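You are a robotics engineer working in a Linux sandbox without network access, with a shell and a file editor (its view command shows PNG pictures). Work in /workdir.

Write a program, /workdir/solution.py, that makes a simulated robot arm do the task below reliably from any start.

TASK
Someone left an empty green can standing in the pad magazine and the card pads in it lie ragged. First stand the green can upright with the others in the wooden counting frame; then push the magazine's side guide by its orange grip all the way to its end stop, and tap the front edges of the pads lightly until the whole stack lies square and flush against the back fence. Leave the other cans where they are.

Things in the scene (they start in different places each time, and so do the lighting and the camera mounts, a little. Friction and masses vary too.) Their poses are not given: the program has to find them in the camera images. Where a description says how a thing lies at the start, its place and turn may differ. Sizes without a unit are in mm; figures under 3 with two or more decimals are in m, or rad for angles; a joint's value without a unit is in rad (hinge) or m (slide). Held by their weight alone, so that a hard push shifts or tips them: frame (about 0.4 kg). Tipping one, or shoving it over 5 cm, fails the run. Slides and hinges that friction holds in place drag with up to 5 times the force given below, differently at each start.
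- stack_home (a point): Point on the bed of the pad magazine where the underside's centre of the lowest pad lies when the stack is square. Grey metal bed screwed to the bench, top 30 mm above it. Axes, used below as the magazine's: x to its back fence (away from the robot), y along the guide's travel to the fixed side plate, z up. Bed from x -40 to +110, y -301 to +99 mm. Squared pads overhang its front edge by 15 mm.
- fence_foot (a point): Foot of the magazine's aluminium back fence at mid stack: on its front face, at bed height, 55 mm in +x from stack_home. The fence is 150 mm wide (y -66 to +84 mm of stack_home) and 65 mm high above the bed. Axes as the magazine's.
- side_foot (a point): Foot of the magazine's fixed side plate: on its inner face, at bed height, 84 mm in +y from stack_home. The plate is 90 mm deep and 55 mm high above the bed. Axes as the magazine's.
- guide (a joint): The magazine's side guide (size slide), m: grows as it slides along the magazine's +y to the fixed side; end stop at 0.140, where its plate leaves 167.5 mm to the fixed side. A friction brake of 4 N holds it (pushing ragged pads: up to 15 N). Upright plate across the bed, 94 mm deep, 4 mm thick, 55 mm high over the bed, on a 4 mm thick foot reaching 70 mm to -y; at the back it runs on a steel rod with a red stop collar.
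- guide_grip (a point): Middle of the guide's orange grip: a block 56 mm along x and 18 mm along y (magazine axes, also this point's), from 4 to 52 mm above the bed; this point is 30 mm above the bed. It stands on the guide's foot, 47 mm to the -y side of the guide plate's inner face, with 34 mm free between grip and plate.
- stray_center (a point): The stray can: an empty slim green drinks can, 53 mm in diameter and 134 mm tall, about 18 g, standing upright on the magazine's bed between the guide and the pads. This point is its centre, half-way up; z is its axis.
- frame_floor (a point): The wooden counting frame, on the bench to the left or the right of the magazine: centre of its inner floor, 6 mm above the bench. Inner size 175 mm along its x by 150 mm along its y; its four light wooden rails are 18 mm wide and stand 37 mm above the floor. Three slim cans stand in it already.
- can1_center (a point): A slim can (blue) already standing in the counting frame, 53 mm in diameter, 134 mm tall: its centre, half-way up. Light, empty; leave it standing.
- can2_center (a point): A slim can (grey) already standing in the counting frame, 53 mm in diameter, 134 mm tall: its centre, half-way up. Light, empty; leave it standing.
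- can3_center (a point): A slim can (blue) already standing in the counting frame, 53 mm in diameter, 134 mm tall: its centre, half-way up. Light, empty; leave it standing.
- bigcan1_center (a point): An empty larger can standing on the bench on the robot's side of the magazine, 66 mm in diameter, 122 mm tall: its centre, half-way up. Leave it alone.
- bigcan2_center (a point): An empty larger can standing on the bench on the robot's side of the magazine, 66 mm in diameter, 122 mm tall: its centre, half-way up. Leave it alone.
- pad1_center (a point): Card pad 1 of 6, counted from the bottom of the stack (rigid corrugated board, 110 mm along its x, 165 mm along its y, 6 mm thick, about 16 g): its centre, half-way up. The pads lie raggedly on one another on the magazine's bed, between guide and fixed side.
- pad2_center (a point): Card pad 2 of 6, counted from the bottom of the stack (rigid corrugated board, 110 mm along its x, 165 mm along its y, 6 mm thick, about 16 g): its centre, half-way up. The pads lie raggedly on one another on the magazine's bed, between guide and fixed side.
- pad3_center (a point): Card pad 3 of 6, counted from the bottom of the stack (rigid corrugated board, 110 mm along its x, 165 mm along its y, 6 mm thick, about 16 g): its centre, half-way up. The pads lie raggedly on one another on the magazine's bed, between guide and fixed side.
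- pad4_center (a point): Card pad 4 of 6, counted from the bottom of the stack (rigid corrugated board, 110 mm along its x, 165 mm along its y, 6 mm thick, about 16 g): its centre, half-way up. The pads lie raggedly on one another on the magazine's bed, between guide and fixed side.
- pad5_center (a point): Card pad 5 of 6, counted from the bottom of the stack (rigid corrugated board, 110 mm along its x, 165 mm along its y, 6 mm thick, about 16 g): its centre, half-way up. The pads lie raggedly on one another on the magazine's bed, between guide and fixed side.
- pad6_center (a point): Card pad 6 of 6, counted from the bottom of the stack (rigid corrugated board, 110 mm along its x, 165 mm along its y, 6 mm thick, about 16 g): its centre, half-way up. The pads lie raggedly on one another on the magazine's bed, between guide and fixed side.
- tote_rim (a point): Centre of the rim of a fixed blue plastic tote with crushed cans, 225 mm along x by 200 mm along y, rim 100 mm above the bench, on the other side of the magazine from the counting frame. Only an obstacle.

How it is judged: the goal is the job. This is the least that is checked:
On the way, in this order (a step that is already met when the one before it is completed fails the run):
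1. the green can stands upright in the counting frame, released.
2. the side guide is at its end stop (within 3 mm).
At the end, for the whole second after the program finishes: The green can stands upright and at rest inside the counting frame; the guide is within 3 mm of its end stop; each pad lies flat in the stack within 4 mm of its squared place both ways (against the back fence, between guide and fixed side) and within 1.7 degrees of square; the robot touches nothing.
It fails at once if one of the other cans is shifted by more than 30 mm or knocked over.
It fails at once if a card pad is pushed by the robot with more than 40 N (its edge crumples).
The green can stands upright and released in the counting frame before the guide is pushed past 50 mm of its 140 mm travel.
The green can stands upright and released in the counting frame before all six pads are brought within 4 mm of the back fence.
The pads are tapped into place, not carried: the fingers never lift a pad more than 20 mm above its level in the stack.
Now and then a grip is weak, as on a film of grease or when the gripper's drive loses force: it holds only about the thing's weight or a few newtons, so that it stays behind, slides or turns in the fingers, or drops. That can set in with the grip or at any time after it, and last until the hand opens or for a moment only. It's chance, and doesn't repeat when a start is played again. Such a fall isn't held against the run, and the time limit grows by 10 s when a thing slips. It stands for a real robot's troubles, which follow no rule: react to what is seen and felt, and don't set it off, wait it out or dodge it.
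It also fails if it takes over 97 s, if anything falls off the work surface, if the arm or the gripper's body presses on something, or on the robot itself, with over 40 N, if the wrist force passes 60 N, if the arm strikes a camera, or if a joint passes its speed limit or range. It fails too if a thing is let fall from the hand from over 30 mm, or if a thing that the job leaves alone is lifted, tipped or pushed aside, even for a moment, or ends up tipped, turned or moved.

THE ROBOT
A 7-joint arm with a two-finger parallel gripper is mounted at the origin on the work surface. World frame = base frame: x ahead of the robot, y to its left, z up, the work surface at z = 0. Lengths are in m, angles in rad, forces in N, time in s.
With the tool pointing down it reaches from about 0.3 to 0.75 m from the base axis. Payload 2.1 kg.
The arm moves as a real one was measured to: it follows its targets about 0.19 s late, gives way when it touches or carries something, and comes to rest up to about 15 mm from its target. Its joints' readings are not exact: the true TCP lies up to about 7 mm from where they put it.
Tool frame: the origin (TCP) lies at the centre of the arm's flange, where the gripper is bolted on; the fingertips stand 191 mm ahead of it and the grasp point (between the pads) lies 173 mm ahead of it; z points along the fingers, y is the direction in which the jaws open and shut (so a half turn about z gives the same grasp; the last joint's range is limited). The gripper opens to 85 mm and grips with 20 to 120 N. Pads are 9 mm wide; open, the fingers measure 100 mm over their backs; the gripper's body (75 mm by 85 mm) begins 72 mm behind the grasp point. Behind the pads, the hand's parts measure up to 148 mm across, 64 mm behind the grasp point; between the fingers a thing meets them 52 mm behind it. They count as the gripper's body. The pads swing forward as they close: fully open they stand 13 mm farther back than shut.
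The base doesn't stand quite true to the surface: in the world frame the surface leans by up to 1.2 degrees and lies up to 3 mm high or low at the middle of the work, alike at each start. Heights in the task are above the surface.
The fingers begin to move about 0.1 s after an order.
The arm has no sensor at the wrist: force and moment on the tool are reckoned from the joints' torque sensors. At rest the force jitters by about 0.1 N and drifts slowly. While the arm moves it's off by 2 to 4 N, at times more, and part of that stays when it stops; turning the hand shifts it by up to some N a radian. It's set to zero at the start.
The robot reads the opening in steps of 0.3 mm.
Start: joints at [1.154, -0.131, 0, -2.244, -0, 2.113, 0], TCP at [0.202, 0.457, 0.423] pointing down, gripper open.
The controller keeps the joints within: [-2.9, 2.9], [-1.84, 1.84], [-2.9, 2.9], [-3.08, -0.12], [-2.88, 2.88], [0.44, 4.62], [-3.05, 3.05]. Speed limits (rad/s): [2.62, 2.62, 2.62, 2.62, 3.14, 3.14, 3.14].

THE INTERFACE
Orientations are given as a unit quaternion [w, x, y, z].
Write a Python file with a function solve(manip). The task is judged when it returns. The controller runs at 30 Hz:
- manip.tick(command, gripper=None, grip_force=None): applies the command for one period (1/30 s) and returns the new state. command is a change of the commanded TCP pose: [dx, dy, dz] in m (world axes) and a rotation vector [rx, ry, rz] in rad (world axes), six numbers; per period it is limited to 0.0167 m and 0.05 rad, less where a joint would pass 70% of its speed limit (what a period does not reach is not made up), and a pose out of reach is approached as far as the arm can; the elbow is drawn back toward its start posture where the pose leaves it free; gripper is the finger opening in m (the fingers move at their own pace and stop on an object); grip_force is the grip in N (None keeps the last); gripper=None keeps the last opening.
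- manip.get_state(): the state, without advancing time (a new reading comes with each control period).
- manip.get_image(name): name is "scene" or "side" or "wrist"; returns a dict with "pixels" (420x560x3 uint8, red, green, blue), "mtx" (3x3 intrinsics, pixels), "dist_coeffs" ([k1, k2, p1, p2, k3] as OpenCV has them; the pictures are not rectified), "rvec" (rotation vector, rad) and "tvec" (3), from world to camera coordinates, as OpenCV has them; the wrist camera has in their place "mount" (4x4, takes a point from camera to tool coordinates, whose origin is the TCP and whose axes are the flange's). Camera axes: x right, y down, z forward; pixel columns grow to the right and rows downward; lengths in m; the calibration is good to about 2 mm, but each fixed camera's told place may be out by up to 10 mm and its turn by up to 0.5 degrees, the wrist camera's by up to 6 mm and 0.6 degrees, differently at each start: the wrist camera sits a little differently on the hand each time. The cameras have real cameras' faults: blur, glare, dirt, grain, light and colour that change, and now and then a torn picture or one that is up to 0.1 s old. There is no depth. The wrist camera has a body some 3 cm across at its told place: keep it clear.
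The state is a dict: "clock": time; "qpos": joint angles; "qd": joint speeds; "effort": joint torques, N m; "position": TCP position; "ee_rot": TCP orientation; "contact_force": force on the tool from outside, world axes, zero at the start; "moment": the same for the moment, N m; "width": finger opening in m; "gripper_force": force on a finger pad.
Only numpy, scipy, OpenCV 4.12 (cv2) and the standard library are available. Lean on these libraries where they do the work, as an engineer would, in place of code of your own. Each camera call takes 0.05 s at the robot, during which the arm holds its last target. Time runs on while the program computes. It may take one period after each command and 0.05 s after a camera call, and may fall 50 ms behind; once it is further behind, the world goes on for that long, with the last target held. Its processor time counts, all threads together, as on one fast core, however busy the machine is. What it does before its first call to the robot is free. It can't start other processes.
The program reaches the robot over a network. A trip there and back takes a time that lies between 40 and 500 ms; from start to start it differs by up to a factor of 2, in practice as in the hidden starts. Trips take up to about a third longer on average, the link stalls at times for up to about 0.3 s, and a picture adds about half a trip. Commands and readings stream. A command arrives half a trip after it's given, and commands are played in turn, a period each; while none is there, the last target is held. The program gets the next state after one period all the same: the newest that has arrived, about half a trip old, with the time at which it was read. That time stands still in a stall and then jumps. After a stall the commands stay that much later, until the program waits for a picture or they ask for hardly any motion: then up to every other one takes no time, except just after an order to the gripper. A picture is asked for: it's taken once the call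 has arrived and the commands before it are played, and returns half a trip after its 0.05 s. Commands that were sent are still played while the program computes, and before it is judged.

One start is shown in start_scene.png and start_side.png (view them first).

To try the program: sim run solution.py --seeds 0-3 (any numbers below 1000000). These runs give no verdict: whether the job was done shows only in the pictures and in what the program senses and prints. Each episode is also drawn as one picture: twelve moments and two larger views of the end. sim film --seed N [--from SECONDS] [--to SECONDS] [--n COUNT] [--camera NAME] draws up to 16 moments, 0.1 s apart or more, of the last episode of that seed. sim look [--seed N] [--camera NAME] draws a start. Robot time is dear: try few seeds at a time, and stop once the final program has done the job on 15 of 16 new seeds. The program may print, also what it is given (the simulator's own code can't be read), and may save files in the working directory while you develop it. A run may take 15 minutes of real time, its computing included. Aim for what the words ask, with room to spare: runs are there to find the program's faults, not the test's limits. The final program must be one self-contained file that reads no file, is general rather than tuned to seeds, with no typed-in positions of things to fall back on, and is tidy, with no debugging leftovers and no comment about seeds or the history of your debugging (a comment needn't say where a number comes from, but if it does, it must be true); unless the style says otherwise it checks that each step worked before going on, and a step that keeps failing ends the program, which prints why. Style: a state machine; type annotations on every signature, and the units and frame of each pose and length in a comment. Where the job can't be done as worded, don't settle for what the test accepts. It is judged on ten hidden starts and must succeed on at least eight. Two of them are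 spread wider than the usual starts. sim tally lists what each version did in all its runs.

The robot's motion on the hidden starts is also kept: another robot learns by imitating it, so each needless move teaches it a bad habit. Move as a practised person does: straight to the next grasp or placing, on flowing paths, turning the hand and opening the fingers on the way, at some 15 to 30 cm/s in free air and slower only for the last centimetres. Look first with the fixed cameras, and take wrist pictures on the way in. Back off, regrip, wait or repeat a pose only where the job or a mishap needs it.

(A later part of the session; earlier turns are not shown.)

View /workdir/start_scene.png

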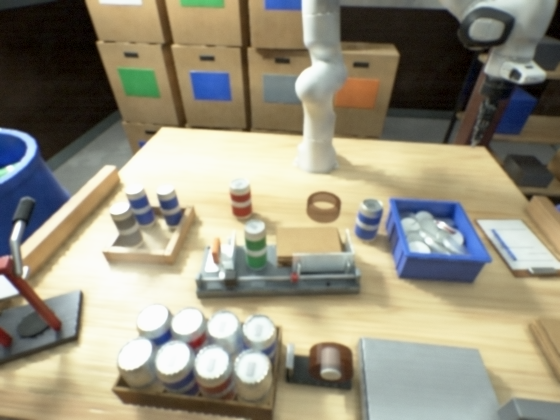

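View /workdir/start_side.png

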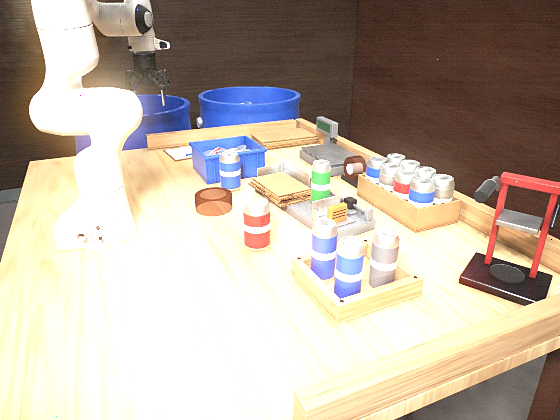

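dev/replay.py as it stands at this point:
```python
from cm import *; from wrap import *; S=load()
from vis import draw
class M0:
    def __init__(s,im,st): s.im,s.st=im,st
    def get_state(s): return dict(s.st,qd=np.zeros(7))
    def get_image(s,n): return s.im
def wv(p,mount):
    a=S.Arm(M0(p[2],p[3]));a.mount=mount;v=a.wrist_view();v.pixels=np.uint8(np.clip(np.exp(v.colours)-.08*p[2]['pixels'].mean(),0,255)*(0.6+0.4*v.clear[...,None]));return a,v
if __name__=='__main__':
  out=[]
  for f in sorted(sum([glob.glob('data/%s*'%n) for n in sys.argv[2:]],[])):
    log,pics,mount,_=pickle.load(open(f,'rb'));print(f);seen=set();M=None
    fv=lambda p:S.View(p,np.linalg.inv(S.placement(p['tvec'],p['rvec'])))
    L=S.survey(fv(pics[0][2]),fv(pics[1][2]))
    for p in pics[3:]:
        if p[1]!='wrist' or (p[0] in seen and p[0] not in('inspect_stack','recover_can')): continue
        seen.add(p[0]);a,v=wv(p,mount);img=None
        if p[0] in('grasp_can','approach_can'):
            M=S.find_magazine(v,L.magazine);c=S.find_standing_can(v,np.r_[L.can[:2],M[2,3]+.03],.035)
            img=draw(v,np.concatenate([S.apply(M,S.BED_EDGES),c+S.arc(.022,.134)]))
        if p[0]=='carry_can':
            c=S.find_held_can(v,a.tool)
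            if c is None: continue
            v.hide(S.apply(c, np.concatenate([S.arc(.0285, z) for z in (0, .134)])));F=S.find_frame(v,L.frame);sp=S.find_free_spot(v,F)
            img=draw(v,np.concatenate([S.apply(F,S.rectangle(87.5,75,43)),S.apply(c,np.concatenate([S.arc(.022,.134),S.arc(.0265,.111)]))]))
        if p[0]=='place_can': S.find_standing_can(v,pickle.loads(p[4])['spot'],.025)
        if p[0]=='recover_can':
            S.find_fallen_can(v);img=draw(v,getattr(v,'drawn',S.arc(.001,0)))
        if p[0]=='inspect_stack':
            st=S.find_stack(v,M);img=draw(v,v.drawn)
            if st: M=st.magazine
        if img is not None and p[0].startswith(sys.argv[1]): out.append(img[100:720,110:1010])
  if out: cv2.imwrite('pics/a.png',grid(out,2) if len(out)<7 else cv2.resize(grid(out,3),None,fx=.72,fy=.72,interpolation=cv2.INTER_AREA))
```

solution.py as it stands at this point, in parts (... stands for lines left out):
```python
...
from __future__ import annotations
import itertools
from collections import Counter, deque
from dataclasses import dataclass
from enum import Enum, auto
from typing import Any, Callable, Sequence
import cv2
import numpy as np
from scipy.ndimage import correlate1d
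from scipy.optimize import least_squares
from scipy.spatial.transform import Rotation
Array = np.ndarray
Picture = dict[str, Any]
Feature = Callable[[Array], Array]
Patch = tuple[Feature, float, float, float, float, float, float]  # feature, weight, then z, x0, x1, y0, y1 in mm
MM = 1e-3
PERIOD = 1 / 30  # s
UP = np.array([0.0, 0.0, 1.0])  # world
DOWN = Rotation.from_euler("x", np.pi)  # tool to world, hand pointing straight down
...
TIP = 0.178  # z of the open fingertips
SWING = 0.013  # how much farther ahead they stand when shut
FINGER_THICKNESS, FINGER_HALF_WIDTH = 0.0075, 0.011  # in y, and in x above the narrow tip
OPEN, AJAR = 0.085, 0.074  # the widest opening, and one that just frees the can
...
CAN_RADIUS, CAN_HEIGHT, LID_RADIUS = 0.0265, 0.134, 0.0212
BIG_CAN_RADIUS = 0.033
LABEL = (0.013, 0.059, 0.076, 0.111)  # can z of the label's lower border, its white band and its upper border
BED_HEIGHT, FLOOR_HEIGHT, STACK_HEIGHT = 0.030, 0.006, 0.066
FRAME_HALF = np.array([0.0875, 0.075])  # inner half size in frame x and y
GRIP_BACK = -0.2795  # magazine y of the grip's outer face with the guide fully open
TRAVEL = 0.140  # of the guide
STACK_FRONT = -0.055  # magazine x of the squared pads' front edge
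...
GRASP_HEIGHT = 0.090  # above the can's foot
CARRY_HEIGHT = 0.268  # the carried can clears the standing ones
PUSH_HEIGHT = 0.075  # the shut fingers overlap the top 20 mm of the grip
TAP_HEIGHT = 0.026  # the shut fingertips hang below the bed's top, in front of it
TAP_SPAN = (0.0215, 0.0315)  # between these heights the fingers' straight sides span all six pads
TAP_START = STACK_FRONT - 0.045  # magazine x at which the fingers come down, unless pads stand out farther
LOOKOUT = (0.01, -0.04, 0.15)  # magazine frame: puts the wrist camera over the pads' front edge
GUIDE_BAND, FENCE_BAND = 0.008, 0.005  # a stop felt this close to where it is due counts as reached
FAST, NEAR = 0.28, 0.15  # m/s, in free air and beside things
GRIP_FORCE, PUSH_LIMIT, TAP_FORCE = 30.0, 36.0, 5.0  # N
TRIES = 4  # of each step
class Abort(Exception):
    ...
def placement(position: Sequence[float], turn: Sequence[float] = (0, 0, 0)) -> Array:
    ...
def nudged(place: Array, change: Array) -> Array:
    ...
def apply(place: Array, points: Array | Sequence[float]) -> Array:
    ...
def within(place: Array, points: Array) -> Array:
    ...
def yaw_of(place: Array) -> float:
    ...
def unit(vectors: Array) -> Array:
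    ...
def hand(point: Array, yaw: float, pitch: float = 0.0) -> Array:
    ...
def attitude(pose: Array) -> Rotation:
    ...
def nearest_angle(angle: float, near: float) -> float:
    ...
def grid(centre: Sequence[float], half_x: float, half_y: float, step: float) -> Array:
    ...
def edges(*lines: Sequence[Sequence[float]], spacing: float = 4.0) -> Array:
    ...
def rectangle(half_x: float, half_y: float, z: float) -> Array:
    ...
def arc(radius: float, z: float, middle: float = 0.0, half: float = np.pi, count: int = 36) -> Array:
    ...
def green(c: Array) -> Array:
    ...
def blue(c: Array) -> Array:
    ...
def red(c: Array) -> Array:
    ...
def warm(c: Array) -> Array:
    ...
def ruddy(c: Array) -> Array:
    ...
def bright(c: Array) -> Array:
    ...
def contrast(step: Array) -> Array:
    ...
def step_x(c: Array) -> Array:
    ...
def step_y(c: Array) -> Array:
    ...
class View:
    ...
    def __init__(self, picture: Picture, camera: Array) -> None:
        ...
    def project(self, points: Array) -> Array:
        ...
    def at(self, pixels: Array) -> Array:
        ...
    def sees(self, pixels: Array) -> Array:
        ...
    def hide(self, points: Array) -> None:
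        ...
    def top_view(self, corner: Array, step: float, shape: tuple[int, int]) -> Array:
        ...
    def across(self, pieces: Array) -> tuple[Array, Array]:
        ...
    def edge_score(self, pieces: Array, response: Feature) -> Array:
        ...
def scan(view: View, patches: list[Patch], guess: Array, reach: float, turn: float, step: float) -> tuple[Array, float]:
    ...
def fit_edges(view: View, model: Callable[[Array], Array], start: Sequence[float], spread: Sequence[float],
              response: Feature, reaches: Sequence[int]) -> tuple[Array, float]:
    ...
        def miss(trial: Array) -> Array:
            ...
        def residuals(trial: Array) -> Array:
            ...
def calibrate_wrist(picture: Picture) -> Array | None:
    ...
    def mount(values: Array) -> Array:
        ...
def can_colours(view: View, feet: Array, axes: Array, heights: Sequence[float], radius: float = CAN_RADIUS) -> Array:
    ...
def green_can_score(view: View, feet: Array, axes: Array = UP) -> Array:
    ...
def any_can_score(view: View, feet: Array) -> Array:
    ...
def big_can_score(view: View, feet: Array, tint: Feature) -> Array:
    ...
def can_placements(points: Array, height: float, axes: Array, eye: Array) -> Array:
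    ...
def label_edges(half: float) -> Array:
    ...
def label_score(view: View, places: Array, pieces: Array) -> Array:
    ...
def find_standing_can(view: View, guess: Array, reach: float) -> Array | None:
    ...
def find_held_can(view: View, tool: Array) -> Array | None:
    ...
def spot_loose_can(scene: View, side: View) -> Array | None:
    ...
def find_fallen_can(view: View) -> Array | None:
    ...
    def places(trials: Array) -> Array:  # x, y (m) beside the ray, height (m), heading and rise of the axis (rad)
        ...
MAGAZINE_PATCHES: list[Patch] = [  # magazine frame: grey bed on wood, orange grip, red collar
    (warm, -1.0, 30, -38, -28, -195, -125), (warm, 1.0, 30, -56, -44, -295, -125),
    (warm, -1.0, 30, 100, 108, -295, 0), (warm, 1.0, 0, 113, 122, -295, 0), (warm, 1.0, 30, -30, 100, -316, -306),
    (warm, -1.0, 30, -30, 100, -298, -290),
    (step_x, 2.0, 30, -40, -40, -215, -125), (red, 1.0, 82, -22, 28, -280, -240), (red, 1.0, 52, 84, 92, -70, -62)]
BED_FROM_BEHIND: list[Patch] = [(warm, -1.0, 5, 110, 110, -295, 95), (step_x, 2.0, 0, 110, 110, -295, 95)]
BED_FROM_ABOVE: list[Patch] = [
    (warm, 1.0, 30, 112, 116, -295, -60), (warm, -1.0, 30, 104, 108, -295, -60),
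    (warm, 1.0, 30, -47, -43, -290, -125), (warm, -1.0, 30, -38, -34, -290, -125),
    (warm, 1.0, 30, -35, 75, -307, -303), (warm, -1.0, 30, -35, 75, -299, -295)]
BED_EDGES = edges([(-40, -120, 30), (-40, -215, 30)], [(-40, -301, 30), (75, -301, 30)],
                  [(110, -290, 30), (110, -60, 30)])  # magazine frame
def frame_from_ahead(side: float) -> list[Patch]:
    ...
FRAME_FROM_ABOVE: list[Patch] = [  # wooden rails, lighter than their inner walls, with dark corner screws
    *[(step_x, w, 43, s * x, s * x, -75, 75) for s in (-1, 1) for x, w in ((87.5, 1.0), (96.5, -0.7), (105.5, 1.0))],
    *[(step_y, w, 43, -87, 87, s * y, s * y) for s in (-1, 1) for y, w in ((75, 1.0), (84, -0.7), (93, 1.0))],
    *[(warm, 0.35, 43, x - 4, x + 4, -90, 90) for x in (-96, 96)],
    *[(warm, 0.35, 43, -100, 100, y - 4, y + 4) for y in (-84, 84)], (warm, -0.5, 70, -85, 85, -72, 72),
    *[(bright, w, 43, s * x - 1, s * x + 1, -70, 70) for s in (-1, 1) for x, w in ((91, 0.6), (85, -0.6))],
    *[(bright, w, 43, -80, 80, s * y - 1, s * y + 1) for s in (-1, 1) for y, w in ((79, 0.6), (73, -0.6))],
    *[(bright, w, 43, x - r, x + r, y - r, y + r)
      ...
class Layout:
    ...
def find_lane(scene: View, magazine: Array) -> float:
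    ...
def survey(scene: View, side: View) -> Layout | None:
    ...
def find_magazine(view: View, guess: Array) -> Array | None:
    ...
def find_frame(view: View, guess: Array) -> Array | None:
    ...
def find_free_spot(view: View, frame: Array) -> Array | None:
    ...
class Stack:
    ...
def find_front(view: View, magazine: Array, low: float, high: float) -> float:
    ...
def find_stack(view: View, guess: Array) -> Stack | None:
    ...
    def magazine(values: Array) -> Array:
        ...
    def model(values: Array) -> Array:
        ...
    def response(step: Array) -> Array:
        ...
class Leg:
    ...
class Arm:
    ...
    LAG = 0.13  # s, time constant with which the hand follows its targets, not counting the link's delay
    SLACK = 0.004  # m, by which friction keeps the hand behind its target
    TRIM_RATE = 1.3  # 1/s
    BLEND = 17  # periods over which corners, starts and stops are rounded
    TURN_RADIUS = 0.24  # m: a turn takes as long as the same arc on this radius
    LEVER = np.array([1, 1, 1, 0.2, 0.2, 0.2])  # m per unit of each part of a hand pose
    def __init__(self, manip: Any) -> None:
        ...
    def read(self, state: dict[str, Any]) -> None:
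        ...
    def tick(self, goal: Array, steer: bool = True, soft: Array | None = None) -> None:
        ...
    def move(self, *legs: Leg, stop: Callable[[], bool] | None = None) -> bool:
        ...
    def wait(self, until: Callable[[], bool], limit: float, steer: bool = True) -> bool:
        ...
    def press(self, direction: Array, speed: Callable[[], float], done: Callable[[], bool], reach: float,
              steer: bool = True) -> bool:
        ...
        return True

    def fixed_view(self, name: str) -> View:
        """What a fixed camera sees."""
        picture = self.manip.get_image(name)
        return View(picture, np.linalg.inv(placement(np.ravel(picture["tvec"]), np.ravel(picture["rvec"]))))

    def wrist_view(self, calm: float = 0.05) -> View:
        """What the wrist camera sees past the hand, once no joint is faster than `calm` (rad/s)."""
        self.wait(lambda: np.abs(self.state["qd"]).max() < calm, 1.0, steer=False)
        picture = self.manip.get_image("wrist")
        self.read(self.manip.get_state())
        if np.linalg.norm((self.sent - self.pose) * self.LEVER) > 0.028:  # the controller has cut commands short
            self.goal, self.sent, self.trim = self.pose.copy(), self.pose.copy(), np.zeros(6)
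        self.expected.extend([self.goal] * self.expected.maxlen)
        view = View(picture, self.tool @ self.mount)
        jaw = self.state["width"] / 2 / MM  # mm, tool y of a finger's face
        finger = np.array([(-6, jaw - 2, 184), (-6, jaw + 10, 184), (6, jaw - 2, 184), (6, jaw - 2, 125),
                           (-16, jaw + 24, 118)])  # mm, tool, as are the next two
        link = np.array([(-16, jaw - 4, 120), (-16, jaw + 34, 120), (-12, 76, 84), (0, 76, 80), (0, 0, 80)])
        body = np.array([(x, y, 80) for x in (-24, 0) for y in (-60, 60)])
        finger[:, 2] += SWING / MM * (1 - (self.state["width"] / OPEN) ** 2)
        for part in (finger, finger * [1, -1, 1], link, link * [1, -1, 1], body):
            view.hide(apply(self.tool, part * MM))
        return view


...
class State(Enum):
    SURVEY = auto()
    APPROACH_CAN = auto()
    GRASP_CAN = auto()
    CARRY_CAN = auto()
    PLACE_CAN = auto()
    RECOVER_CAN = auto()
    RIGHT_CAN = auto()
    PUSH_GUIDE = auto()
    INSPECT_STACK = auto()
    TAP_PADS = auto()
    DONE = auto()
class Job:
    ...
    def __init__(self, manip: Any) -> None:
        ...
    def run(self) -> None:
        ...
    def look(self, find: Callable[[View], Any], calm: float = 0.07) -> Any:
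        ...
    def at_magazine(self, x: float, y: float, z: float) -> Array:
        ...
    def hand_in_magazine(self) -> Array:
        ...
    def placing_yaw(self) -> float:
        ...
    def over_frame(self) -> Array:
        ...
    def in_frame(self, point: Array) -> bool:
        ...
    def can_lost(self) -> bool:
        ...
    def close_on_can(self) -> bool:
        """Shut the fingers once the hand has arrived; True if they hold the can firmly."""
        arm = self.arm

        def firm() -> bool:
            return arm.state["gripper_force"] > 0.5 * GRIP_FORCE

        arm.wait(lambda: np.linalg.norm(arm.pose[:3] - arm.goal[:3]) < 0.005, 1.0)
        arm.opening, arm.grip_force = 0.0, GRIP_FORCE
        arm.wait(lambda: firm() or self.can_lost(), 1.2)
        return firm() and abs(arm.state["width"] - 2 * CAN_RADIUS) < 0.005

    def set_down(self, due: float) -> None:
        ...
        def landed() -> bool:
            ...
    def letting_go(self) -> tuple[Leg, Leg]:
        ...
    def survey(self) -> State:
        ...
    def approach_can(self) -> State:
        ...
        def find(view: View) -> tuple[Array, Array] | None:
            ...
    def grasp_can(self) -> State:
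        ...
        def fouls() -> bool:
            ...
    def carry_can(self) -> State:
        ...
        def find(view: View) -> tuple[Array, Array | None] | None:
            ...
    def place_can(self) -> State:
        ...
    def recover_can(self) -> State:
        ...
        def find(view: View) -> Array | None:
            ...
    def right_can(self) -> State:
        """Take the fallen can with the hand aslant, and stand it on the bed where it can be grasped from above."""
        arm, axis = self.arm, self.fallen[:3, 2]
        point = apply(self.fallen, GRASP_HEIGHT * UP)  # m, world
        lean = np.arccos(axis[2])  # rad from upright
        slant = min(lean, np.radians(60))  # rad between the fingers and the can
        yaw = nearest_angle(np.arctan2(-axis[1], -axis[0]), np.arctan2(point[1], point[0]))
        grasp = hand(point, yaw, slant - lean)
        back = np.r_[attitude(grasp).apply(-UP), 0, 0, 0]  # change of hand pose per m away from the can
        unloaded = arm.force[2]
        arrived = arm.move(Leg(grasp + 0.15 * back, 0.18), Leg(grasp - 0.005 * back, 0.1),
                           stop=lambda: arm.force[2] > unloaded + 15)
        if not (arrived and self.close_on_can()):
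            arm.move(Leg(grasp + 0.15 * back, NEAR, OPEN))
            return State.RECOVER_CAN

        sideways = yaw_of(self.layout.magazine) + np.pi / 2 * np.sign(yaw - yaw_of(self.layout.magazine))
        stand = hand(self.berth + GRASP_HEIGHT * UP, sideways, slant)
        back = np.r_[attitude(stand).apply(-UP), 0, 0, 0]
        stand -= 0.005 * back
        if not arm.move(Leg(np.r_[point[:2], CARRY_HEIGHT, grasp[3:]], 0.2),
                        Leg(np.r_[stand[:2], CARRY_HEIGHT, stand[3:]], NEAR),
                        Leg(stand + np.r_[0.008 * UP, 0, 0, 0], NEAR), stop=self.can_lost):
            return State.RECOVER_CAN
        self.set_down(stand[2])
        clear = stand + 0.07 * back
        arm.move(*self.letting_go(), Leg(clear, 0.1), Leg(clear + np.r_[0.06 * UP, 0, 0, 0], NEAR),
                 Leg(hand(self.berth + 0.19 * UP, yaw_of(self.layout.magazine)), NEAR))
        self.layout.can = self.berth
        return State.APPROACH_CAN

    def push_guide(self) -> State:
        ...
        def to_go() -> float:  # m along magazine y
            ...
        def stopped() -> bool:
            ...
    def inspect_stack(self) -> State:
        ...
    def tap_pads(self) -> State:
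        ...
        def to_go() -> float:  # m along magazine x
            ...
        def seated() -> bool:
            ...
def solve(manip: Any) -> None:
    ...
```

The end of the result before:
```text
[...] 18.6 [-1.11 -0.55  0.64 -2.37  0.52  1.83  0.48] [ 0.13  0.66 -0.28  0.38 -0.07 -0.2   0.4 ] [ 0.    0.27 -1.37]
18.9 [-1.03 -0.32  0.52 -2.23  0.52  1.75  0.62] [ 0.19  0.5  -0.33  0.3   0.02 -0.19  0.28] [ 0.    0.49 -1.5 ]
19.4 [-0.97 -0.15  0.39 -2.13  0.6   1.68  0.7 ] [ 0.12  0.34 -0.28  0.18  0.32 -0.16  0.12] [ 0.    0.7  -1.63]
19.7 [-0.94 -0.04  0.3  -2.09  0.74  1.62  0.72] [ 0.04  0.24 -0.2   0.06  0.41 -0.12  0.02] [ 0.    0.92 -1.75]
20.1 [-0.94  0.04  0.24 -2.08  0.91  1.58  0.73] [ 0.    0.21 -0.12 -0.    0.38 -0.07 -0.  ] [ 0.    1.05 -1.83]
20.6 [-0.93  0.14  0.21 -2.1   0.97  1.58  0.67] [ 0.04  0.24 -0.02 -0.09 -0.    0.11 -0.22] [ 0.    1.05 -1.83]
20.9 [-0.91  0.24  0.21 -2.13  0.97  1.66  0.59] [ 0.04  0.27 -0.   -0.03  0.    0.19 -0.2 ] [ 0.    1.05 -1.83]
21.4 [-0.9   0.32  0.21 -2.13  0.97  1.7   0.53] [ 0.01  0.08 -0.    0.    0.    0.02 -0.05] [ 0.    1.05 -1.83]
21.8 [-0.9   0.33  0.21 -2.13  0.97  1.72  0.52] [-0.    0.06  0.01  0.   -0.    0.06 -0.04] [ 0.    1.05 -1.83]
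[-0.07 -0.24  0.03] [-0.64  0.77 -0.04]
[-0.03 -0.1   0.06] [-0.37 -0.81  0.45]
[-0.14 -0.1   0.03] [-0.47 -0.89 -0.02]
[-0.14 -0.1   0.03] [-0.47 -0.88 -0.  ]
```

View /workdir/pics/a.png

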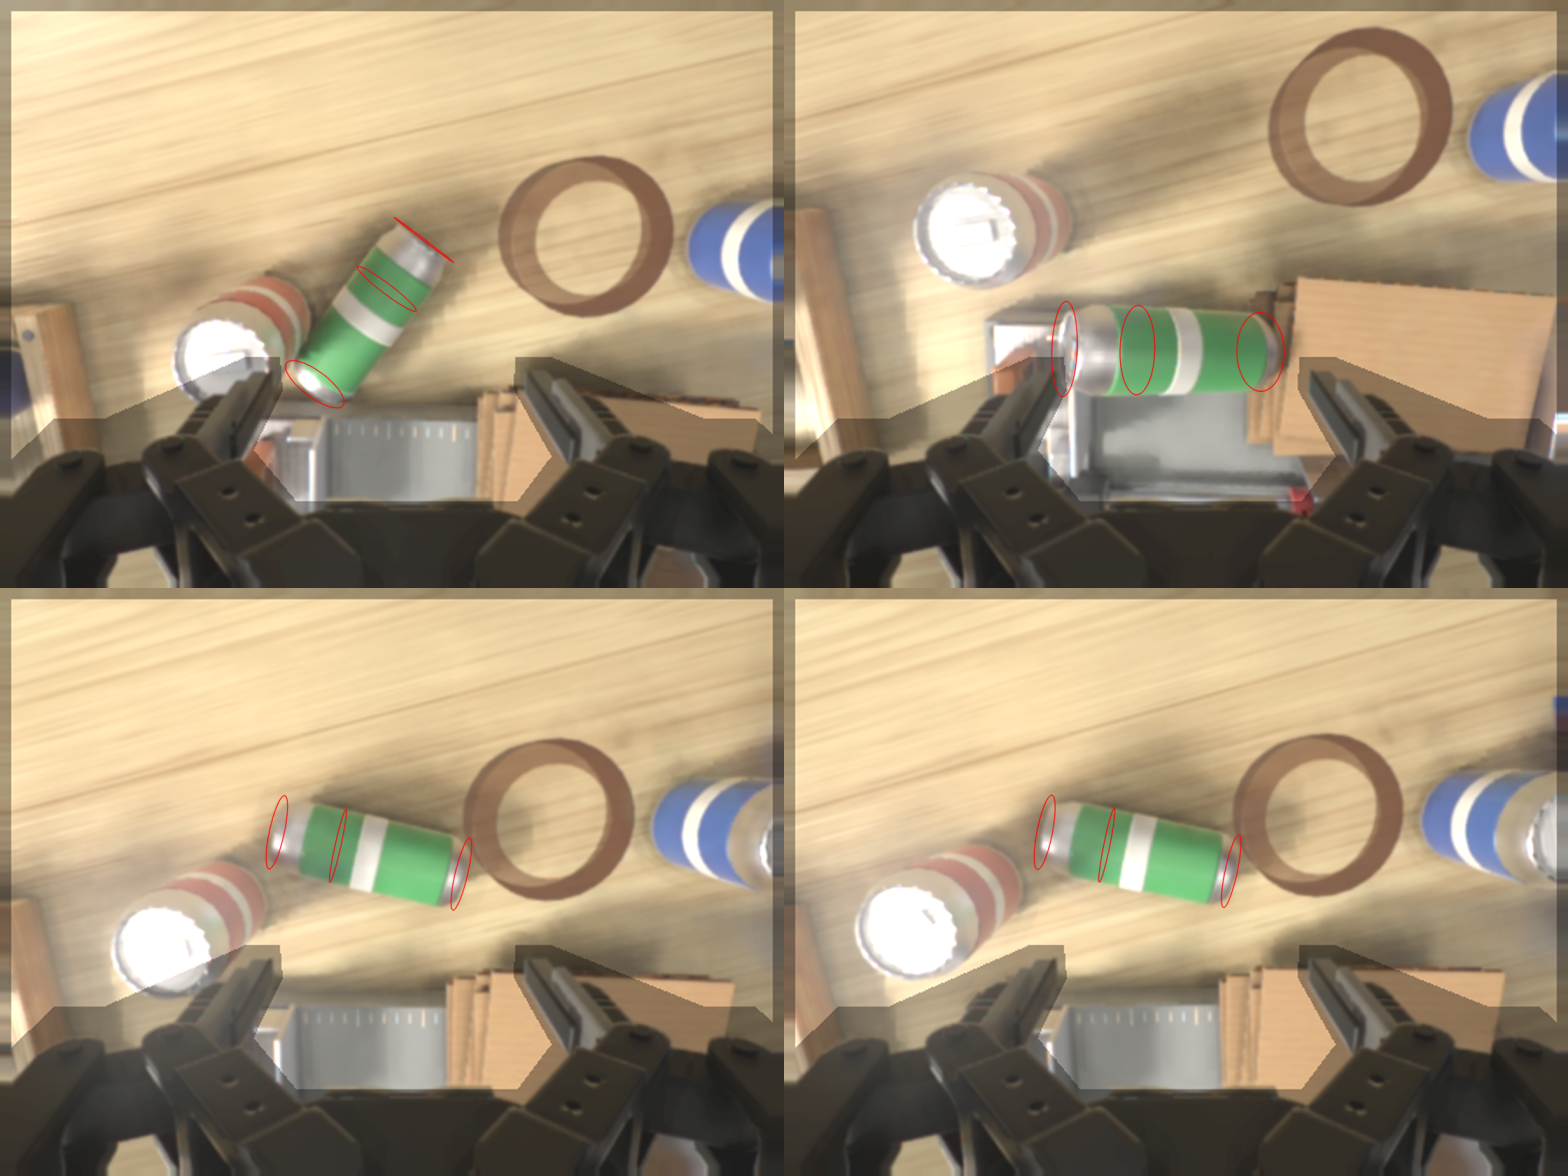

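```bash
cd /workdir && python3 - <<'E'
s=open('solution.py').read()
def R(a,b):
    global s
    assert s.count(a)==1,a
    s=s.replace(a,b)
a=s.index("    def wrist_view");b=s.index("        view = View(picture, self.tool @ self.mount)")
s=s[:a]+'''    def settle(self, calm: float = 0.07) -> None:
        """Wait until no joint is faster than `calm` (rad/s); start afresh from here if commands were cut short."""
        self.wait(lambda: np.abs(self.state["qd"]).max() < calm, 1.0, steer=False)
        if np.linalg.norm((self.sent - self.pose) * self.LEVER) > 0.028 and np.abs(self.state["qd"]).max() < 0.07:
            self.goal, self.sent, self.trim = self.pose.copy(), self.pose.copy(), np.zeros(6)
            self.expected.extend([self.goal] * self.expected.maxlen)

    def wrist_view(self, calm: float) -> View:
        """What the wrist camera sees past the hand, once no joint is faster than `calm` (rad/s)."""
        self.settle(calm)
        picture = self.manip.get_image("wrist")
        self.read(self.manip.get_state())
        self.expected.extend([self.goal] * self.expected.maxlen)
'''+s[b:]
a=s.index("        back = np.r_[attitude(grasp)");b=s.index("        self.set_down(stand[2])")
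s=s[:a]+'''        grasp[:3] += attitude(grasp).apply(0.005 * UP)  # the pads' middle lies behind the fingertips
        rise = np.r_[UP, 0, 0, 0]  # change of hand pose per m upward
        arm.move(Leg(grasp + 0.16 * rise, 0.18))
        arm.settle()
        unloaded = arm.force[2]  # N
        arrived = arm.move(Leg(grasp + 0.1 * rise, 0.1), Leg(grasp, 0.1), stop=lambda: arm.force[2] > unloaded + 15)
        if not (arrived and self.close_on_can()):
            arm.move(Leg(grasp, 0.02, OPEN), Leg(grasp + 0.16 * rise, NEAR))
            return State.RECOVER_CAN

        sideways = yaw_of(self.layout.magazine) + np.pi / 2 * np.sign(yaw - yaw_of(self.layout.magazine))
        stand = hand(self.berth + GRASP_HEIGHT * UP, sideways, slant)
        back = np.r_[attitude(stand).apply(-UP), 0, 0, 0]  # change of hand pose per m away from the can
        stand -= 0.005 * back
        if not arm.move(Leg(np.r_[point[:2], CARRY_HEIGHT, grasp[3:]], 0.2),
                        Leg(np.r_[stand[:2], CARRY_HEIGHT, stand[3:]], NEAR), stop=self.can_lost):
            return State.RECOVER_CAN
        arm.settle()
        if not arm.move(Leg(stand + 0.09 * rise, NEAR), Leg(stand + 0.008 * rise, NEAR), stop=self.can_lost):
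            return State.RECOVER_CAN
'''+s[b:]
R("Leg(clear + np.r_[0.06 * UP, 0, 0, 0], NEAR)","Leg(clear + 0.06 * rise, NEAR)")
R("arm.move(Leg(grasp, 0.02, OPEN), Leg(grasp + 0.16 * rise, NEAR))","arm.opening = OPEN\n            arm.move(Leg(grasp + 0.16 * rise, 0.1))")
R('2 * CAN_RADIUS) < 0.005','2 * CAN_RADIUS) < 0.004')
open('solution.py','w').write(s)
E
sed -i 's/a.wrist_view()/a.wrist_view(.07)/' dev/replay.py
awk 'length>120{print FILENAME":"FNR": "length}' solution.py; sed -n '/def right_can/,/def push_guide/p' solution.py; python3 - <<'E'
import pickle,glob,numpy as np
w=[]
for f in sorted(glob.glob('/workdir/data/r*')):
    log=pickle.load(open(f,'rb'))[0];g=[l for l in log if l[0]=='grasp_can']
    if g: w.append(round(g[-1][1]['width']*1e3,1))
print(w)
E
cp dev/drop22.py dev/drop22b.py; echo "# b" >> dev/drop22b.py; sim run dev/drop22b.py --seeds 52,53 2>&1 | cut -c1-170; sim tally | tail -2
```

```text
    def right_can(self) -> State:
        """Take the fallen can with the hand aslant, and stand it on the bed where it can be grasped from above."""
        arm, axis = self.arm, self.fallen[:3, 2]
        point = apply(self.fallen, GRASP_HEIGHT * UP)  # m, world
        lean = np.arccos(axis[2])  # rad from upright
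        slant = min(lean, np.radians(60))  # rad between the fingers and the can
        yaw = nearest_angle(np.arctan2(-axis[1], -axis[0]), np.arctan2(point[1], point[0]))
        grasp = hand(point, yaw, slant - lean)
        grasp[:3] += attitude(grasp).apply(0.005 * UP)  # the pads' middle lies behind the fingertips
        rise = np.r_[UP, 0, 0, 0]  # change of hand pose per m upward
        arm.move(Leg(grasp + 0.16 * rise, 0.18))
        arm.settle()
        unloaded = arm.force[2]  # N
        arrived = arm.move(Leg(grasp + 0.1 * rise, 0.1), Leg(grasp, 0.1), stop=lambda: arm.force[2] > unloaded + 15)
        if not (arrived and self.close_on_can()):
            arm.opening = OPEN
            arm.move(Leg(grasp + 0.16 * rise, 0.1))
            return State.RECOVER_CAN

        sideways = yaw_of(self.layout.magazine) + np.pi / 2 * np.sign(yaw - yaw_of(self.layout.magazine))
        stand = hand(self.berth + GRASP_HEIGHT * UP, sideways, slant)
        back = np.r_[attitude(stand).apply(-UP), 0, 0, 0]  # change of hand pose per m away from the can
        stand -= 0.005 * back
        if not arm.move(Leg(np.r_[point[:2], CARRY_HEIGHT, grasp[3:]], 0.2),
                        Leg(np.r_[stand[:2], CARRY_HEIGHT, stand[3:]], NEAR), stop=self.can_lost):
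            return State.RECOVER_CAN
        arm.settle()
        if not arm.move(Leg(stand + 0.09 * rise, NEAR), Leg(stand + 0.008 * rise, NEAR), stop=self.can_lost):
            return State.RECOVER_CAN
        self.set_down(stand[2])
        clear = stand + 0.07 * back
        arm.move(*self.letting_go(), Leg(clear, 0.1), Leg(clear + 0.06 * rise, NEAR),
                 Leg(hand(self.berth + 0.19 * UP, yaw_of(self.layout.magazine)), NEAR))
        self.layout.can = self.berth
        return State.APPROACH_CAN

    def push_guide(self) -> State:
[52.3, 52.3, 52.0, 52.3, 52.3, 52.0, 52.3, 52.0, 52.3, 52.3, 81.7, 52.3, 52.3, 52.3, 52.3, 52.3, 52.3, 52.3, 52.3, 52.3, 52.3, 52.3, 52.3, 52.3, 52.3, 52.3, 52.3, 52.3, 52.3, 52.3, 52.3, 52.3]
seed 52: ran (55.38 s, 1.31 s of it while the program computed)
  peaks (forces smoothed over 0.04 s; joint_speed as a share of its limit): {'wrist_N': 30.94, 'joint_speed': 0.68}
  printed:
      0.0 s  SURVEY
      0.0 s  APPROACH_CAN
      4.7 s  GRASP_CAN
      6.3 s  CARRY_CAN
      7.6 s  RECOVER_CAN
     10.8 s  RIGHT_CAN
     29.4 s  APPROACH_CAN
     30.7 s  GRASP_CAN
     32.9 s  CARRY_CAN
     36.5 s  PLACE_CAN
     41.1 s  PUSH_GUIDE
     47.7 s  INSPECT_STACK
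             guide 0.2 mm short, pads 25.0 mm out
     48.3 s  TAP_PADS
     53.2 s  INSPECT_STACK
             guide 0.0 mm short, pads 1.5 mm out
    Done: the can stands in the frame, the guide is shut and the stack is square.
    saved r034_14188
seed 53: ran (52.82 s, 0.97 s of it while the program computed)
  peaks (forces smoothed over 0.04 s; joint_speed as a share of its limit): {'wrist_N': 30.08, 'joint_speed': 0.48}
  printed:
      0.0 s  SURVEY
      0.0 s  APPROACH_CAN
      4.9 s  GRASP_CAN
      6.5 s  CARRY_CAN
      7.8 s  RECOVER_CAN
     10.8 s  RIGHT_CAN
     17.8 s  RECOVER_CAN
     22.3 s  RIGHT_CAN
     28.8 s  RECOVER_CAN
     33.1 s  RIGHT_CAN
     40.1 s  RECOVER_CAN
     44.3 s  RIGHT_CAN
    Stopped: RECOVER_CAN has not worked in 4 tries.
    saved r033_13619
seed 52 drawn, picture: /workdir/pics/film_69_52.png
seed 53 drawn, picture: /workdir/pics/film_69_53.png
2 run
version 13, dev/drop22b.py: 2 runs, on seeds 52-53; peak wrist force 31 N, highest fall 66 mm, largest shift of a thing to be left alone 2 mm
The program as it stands hasn't run.
```

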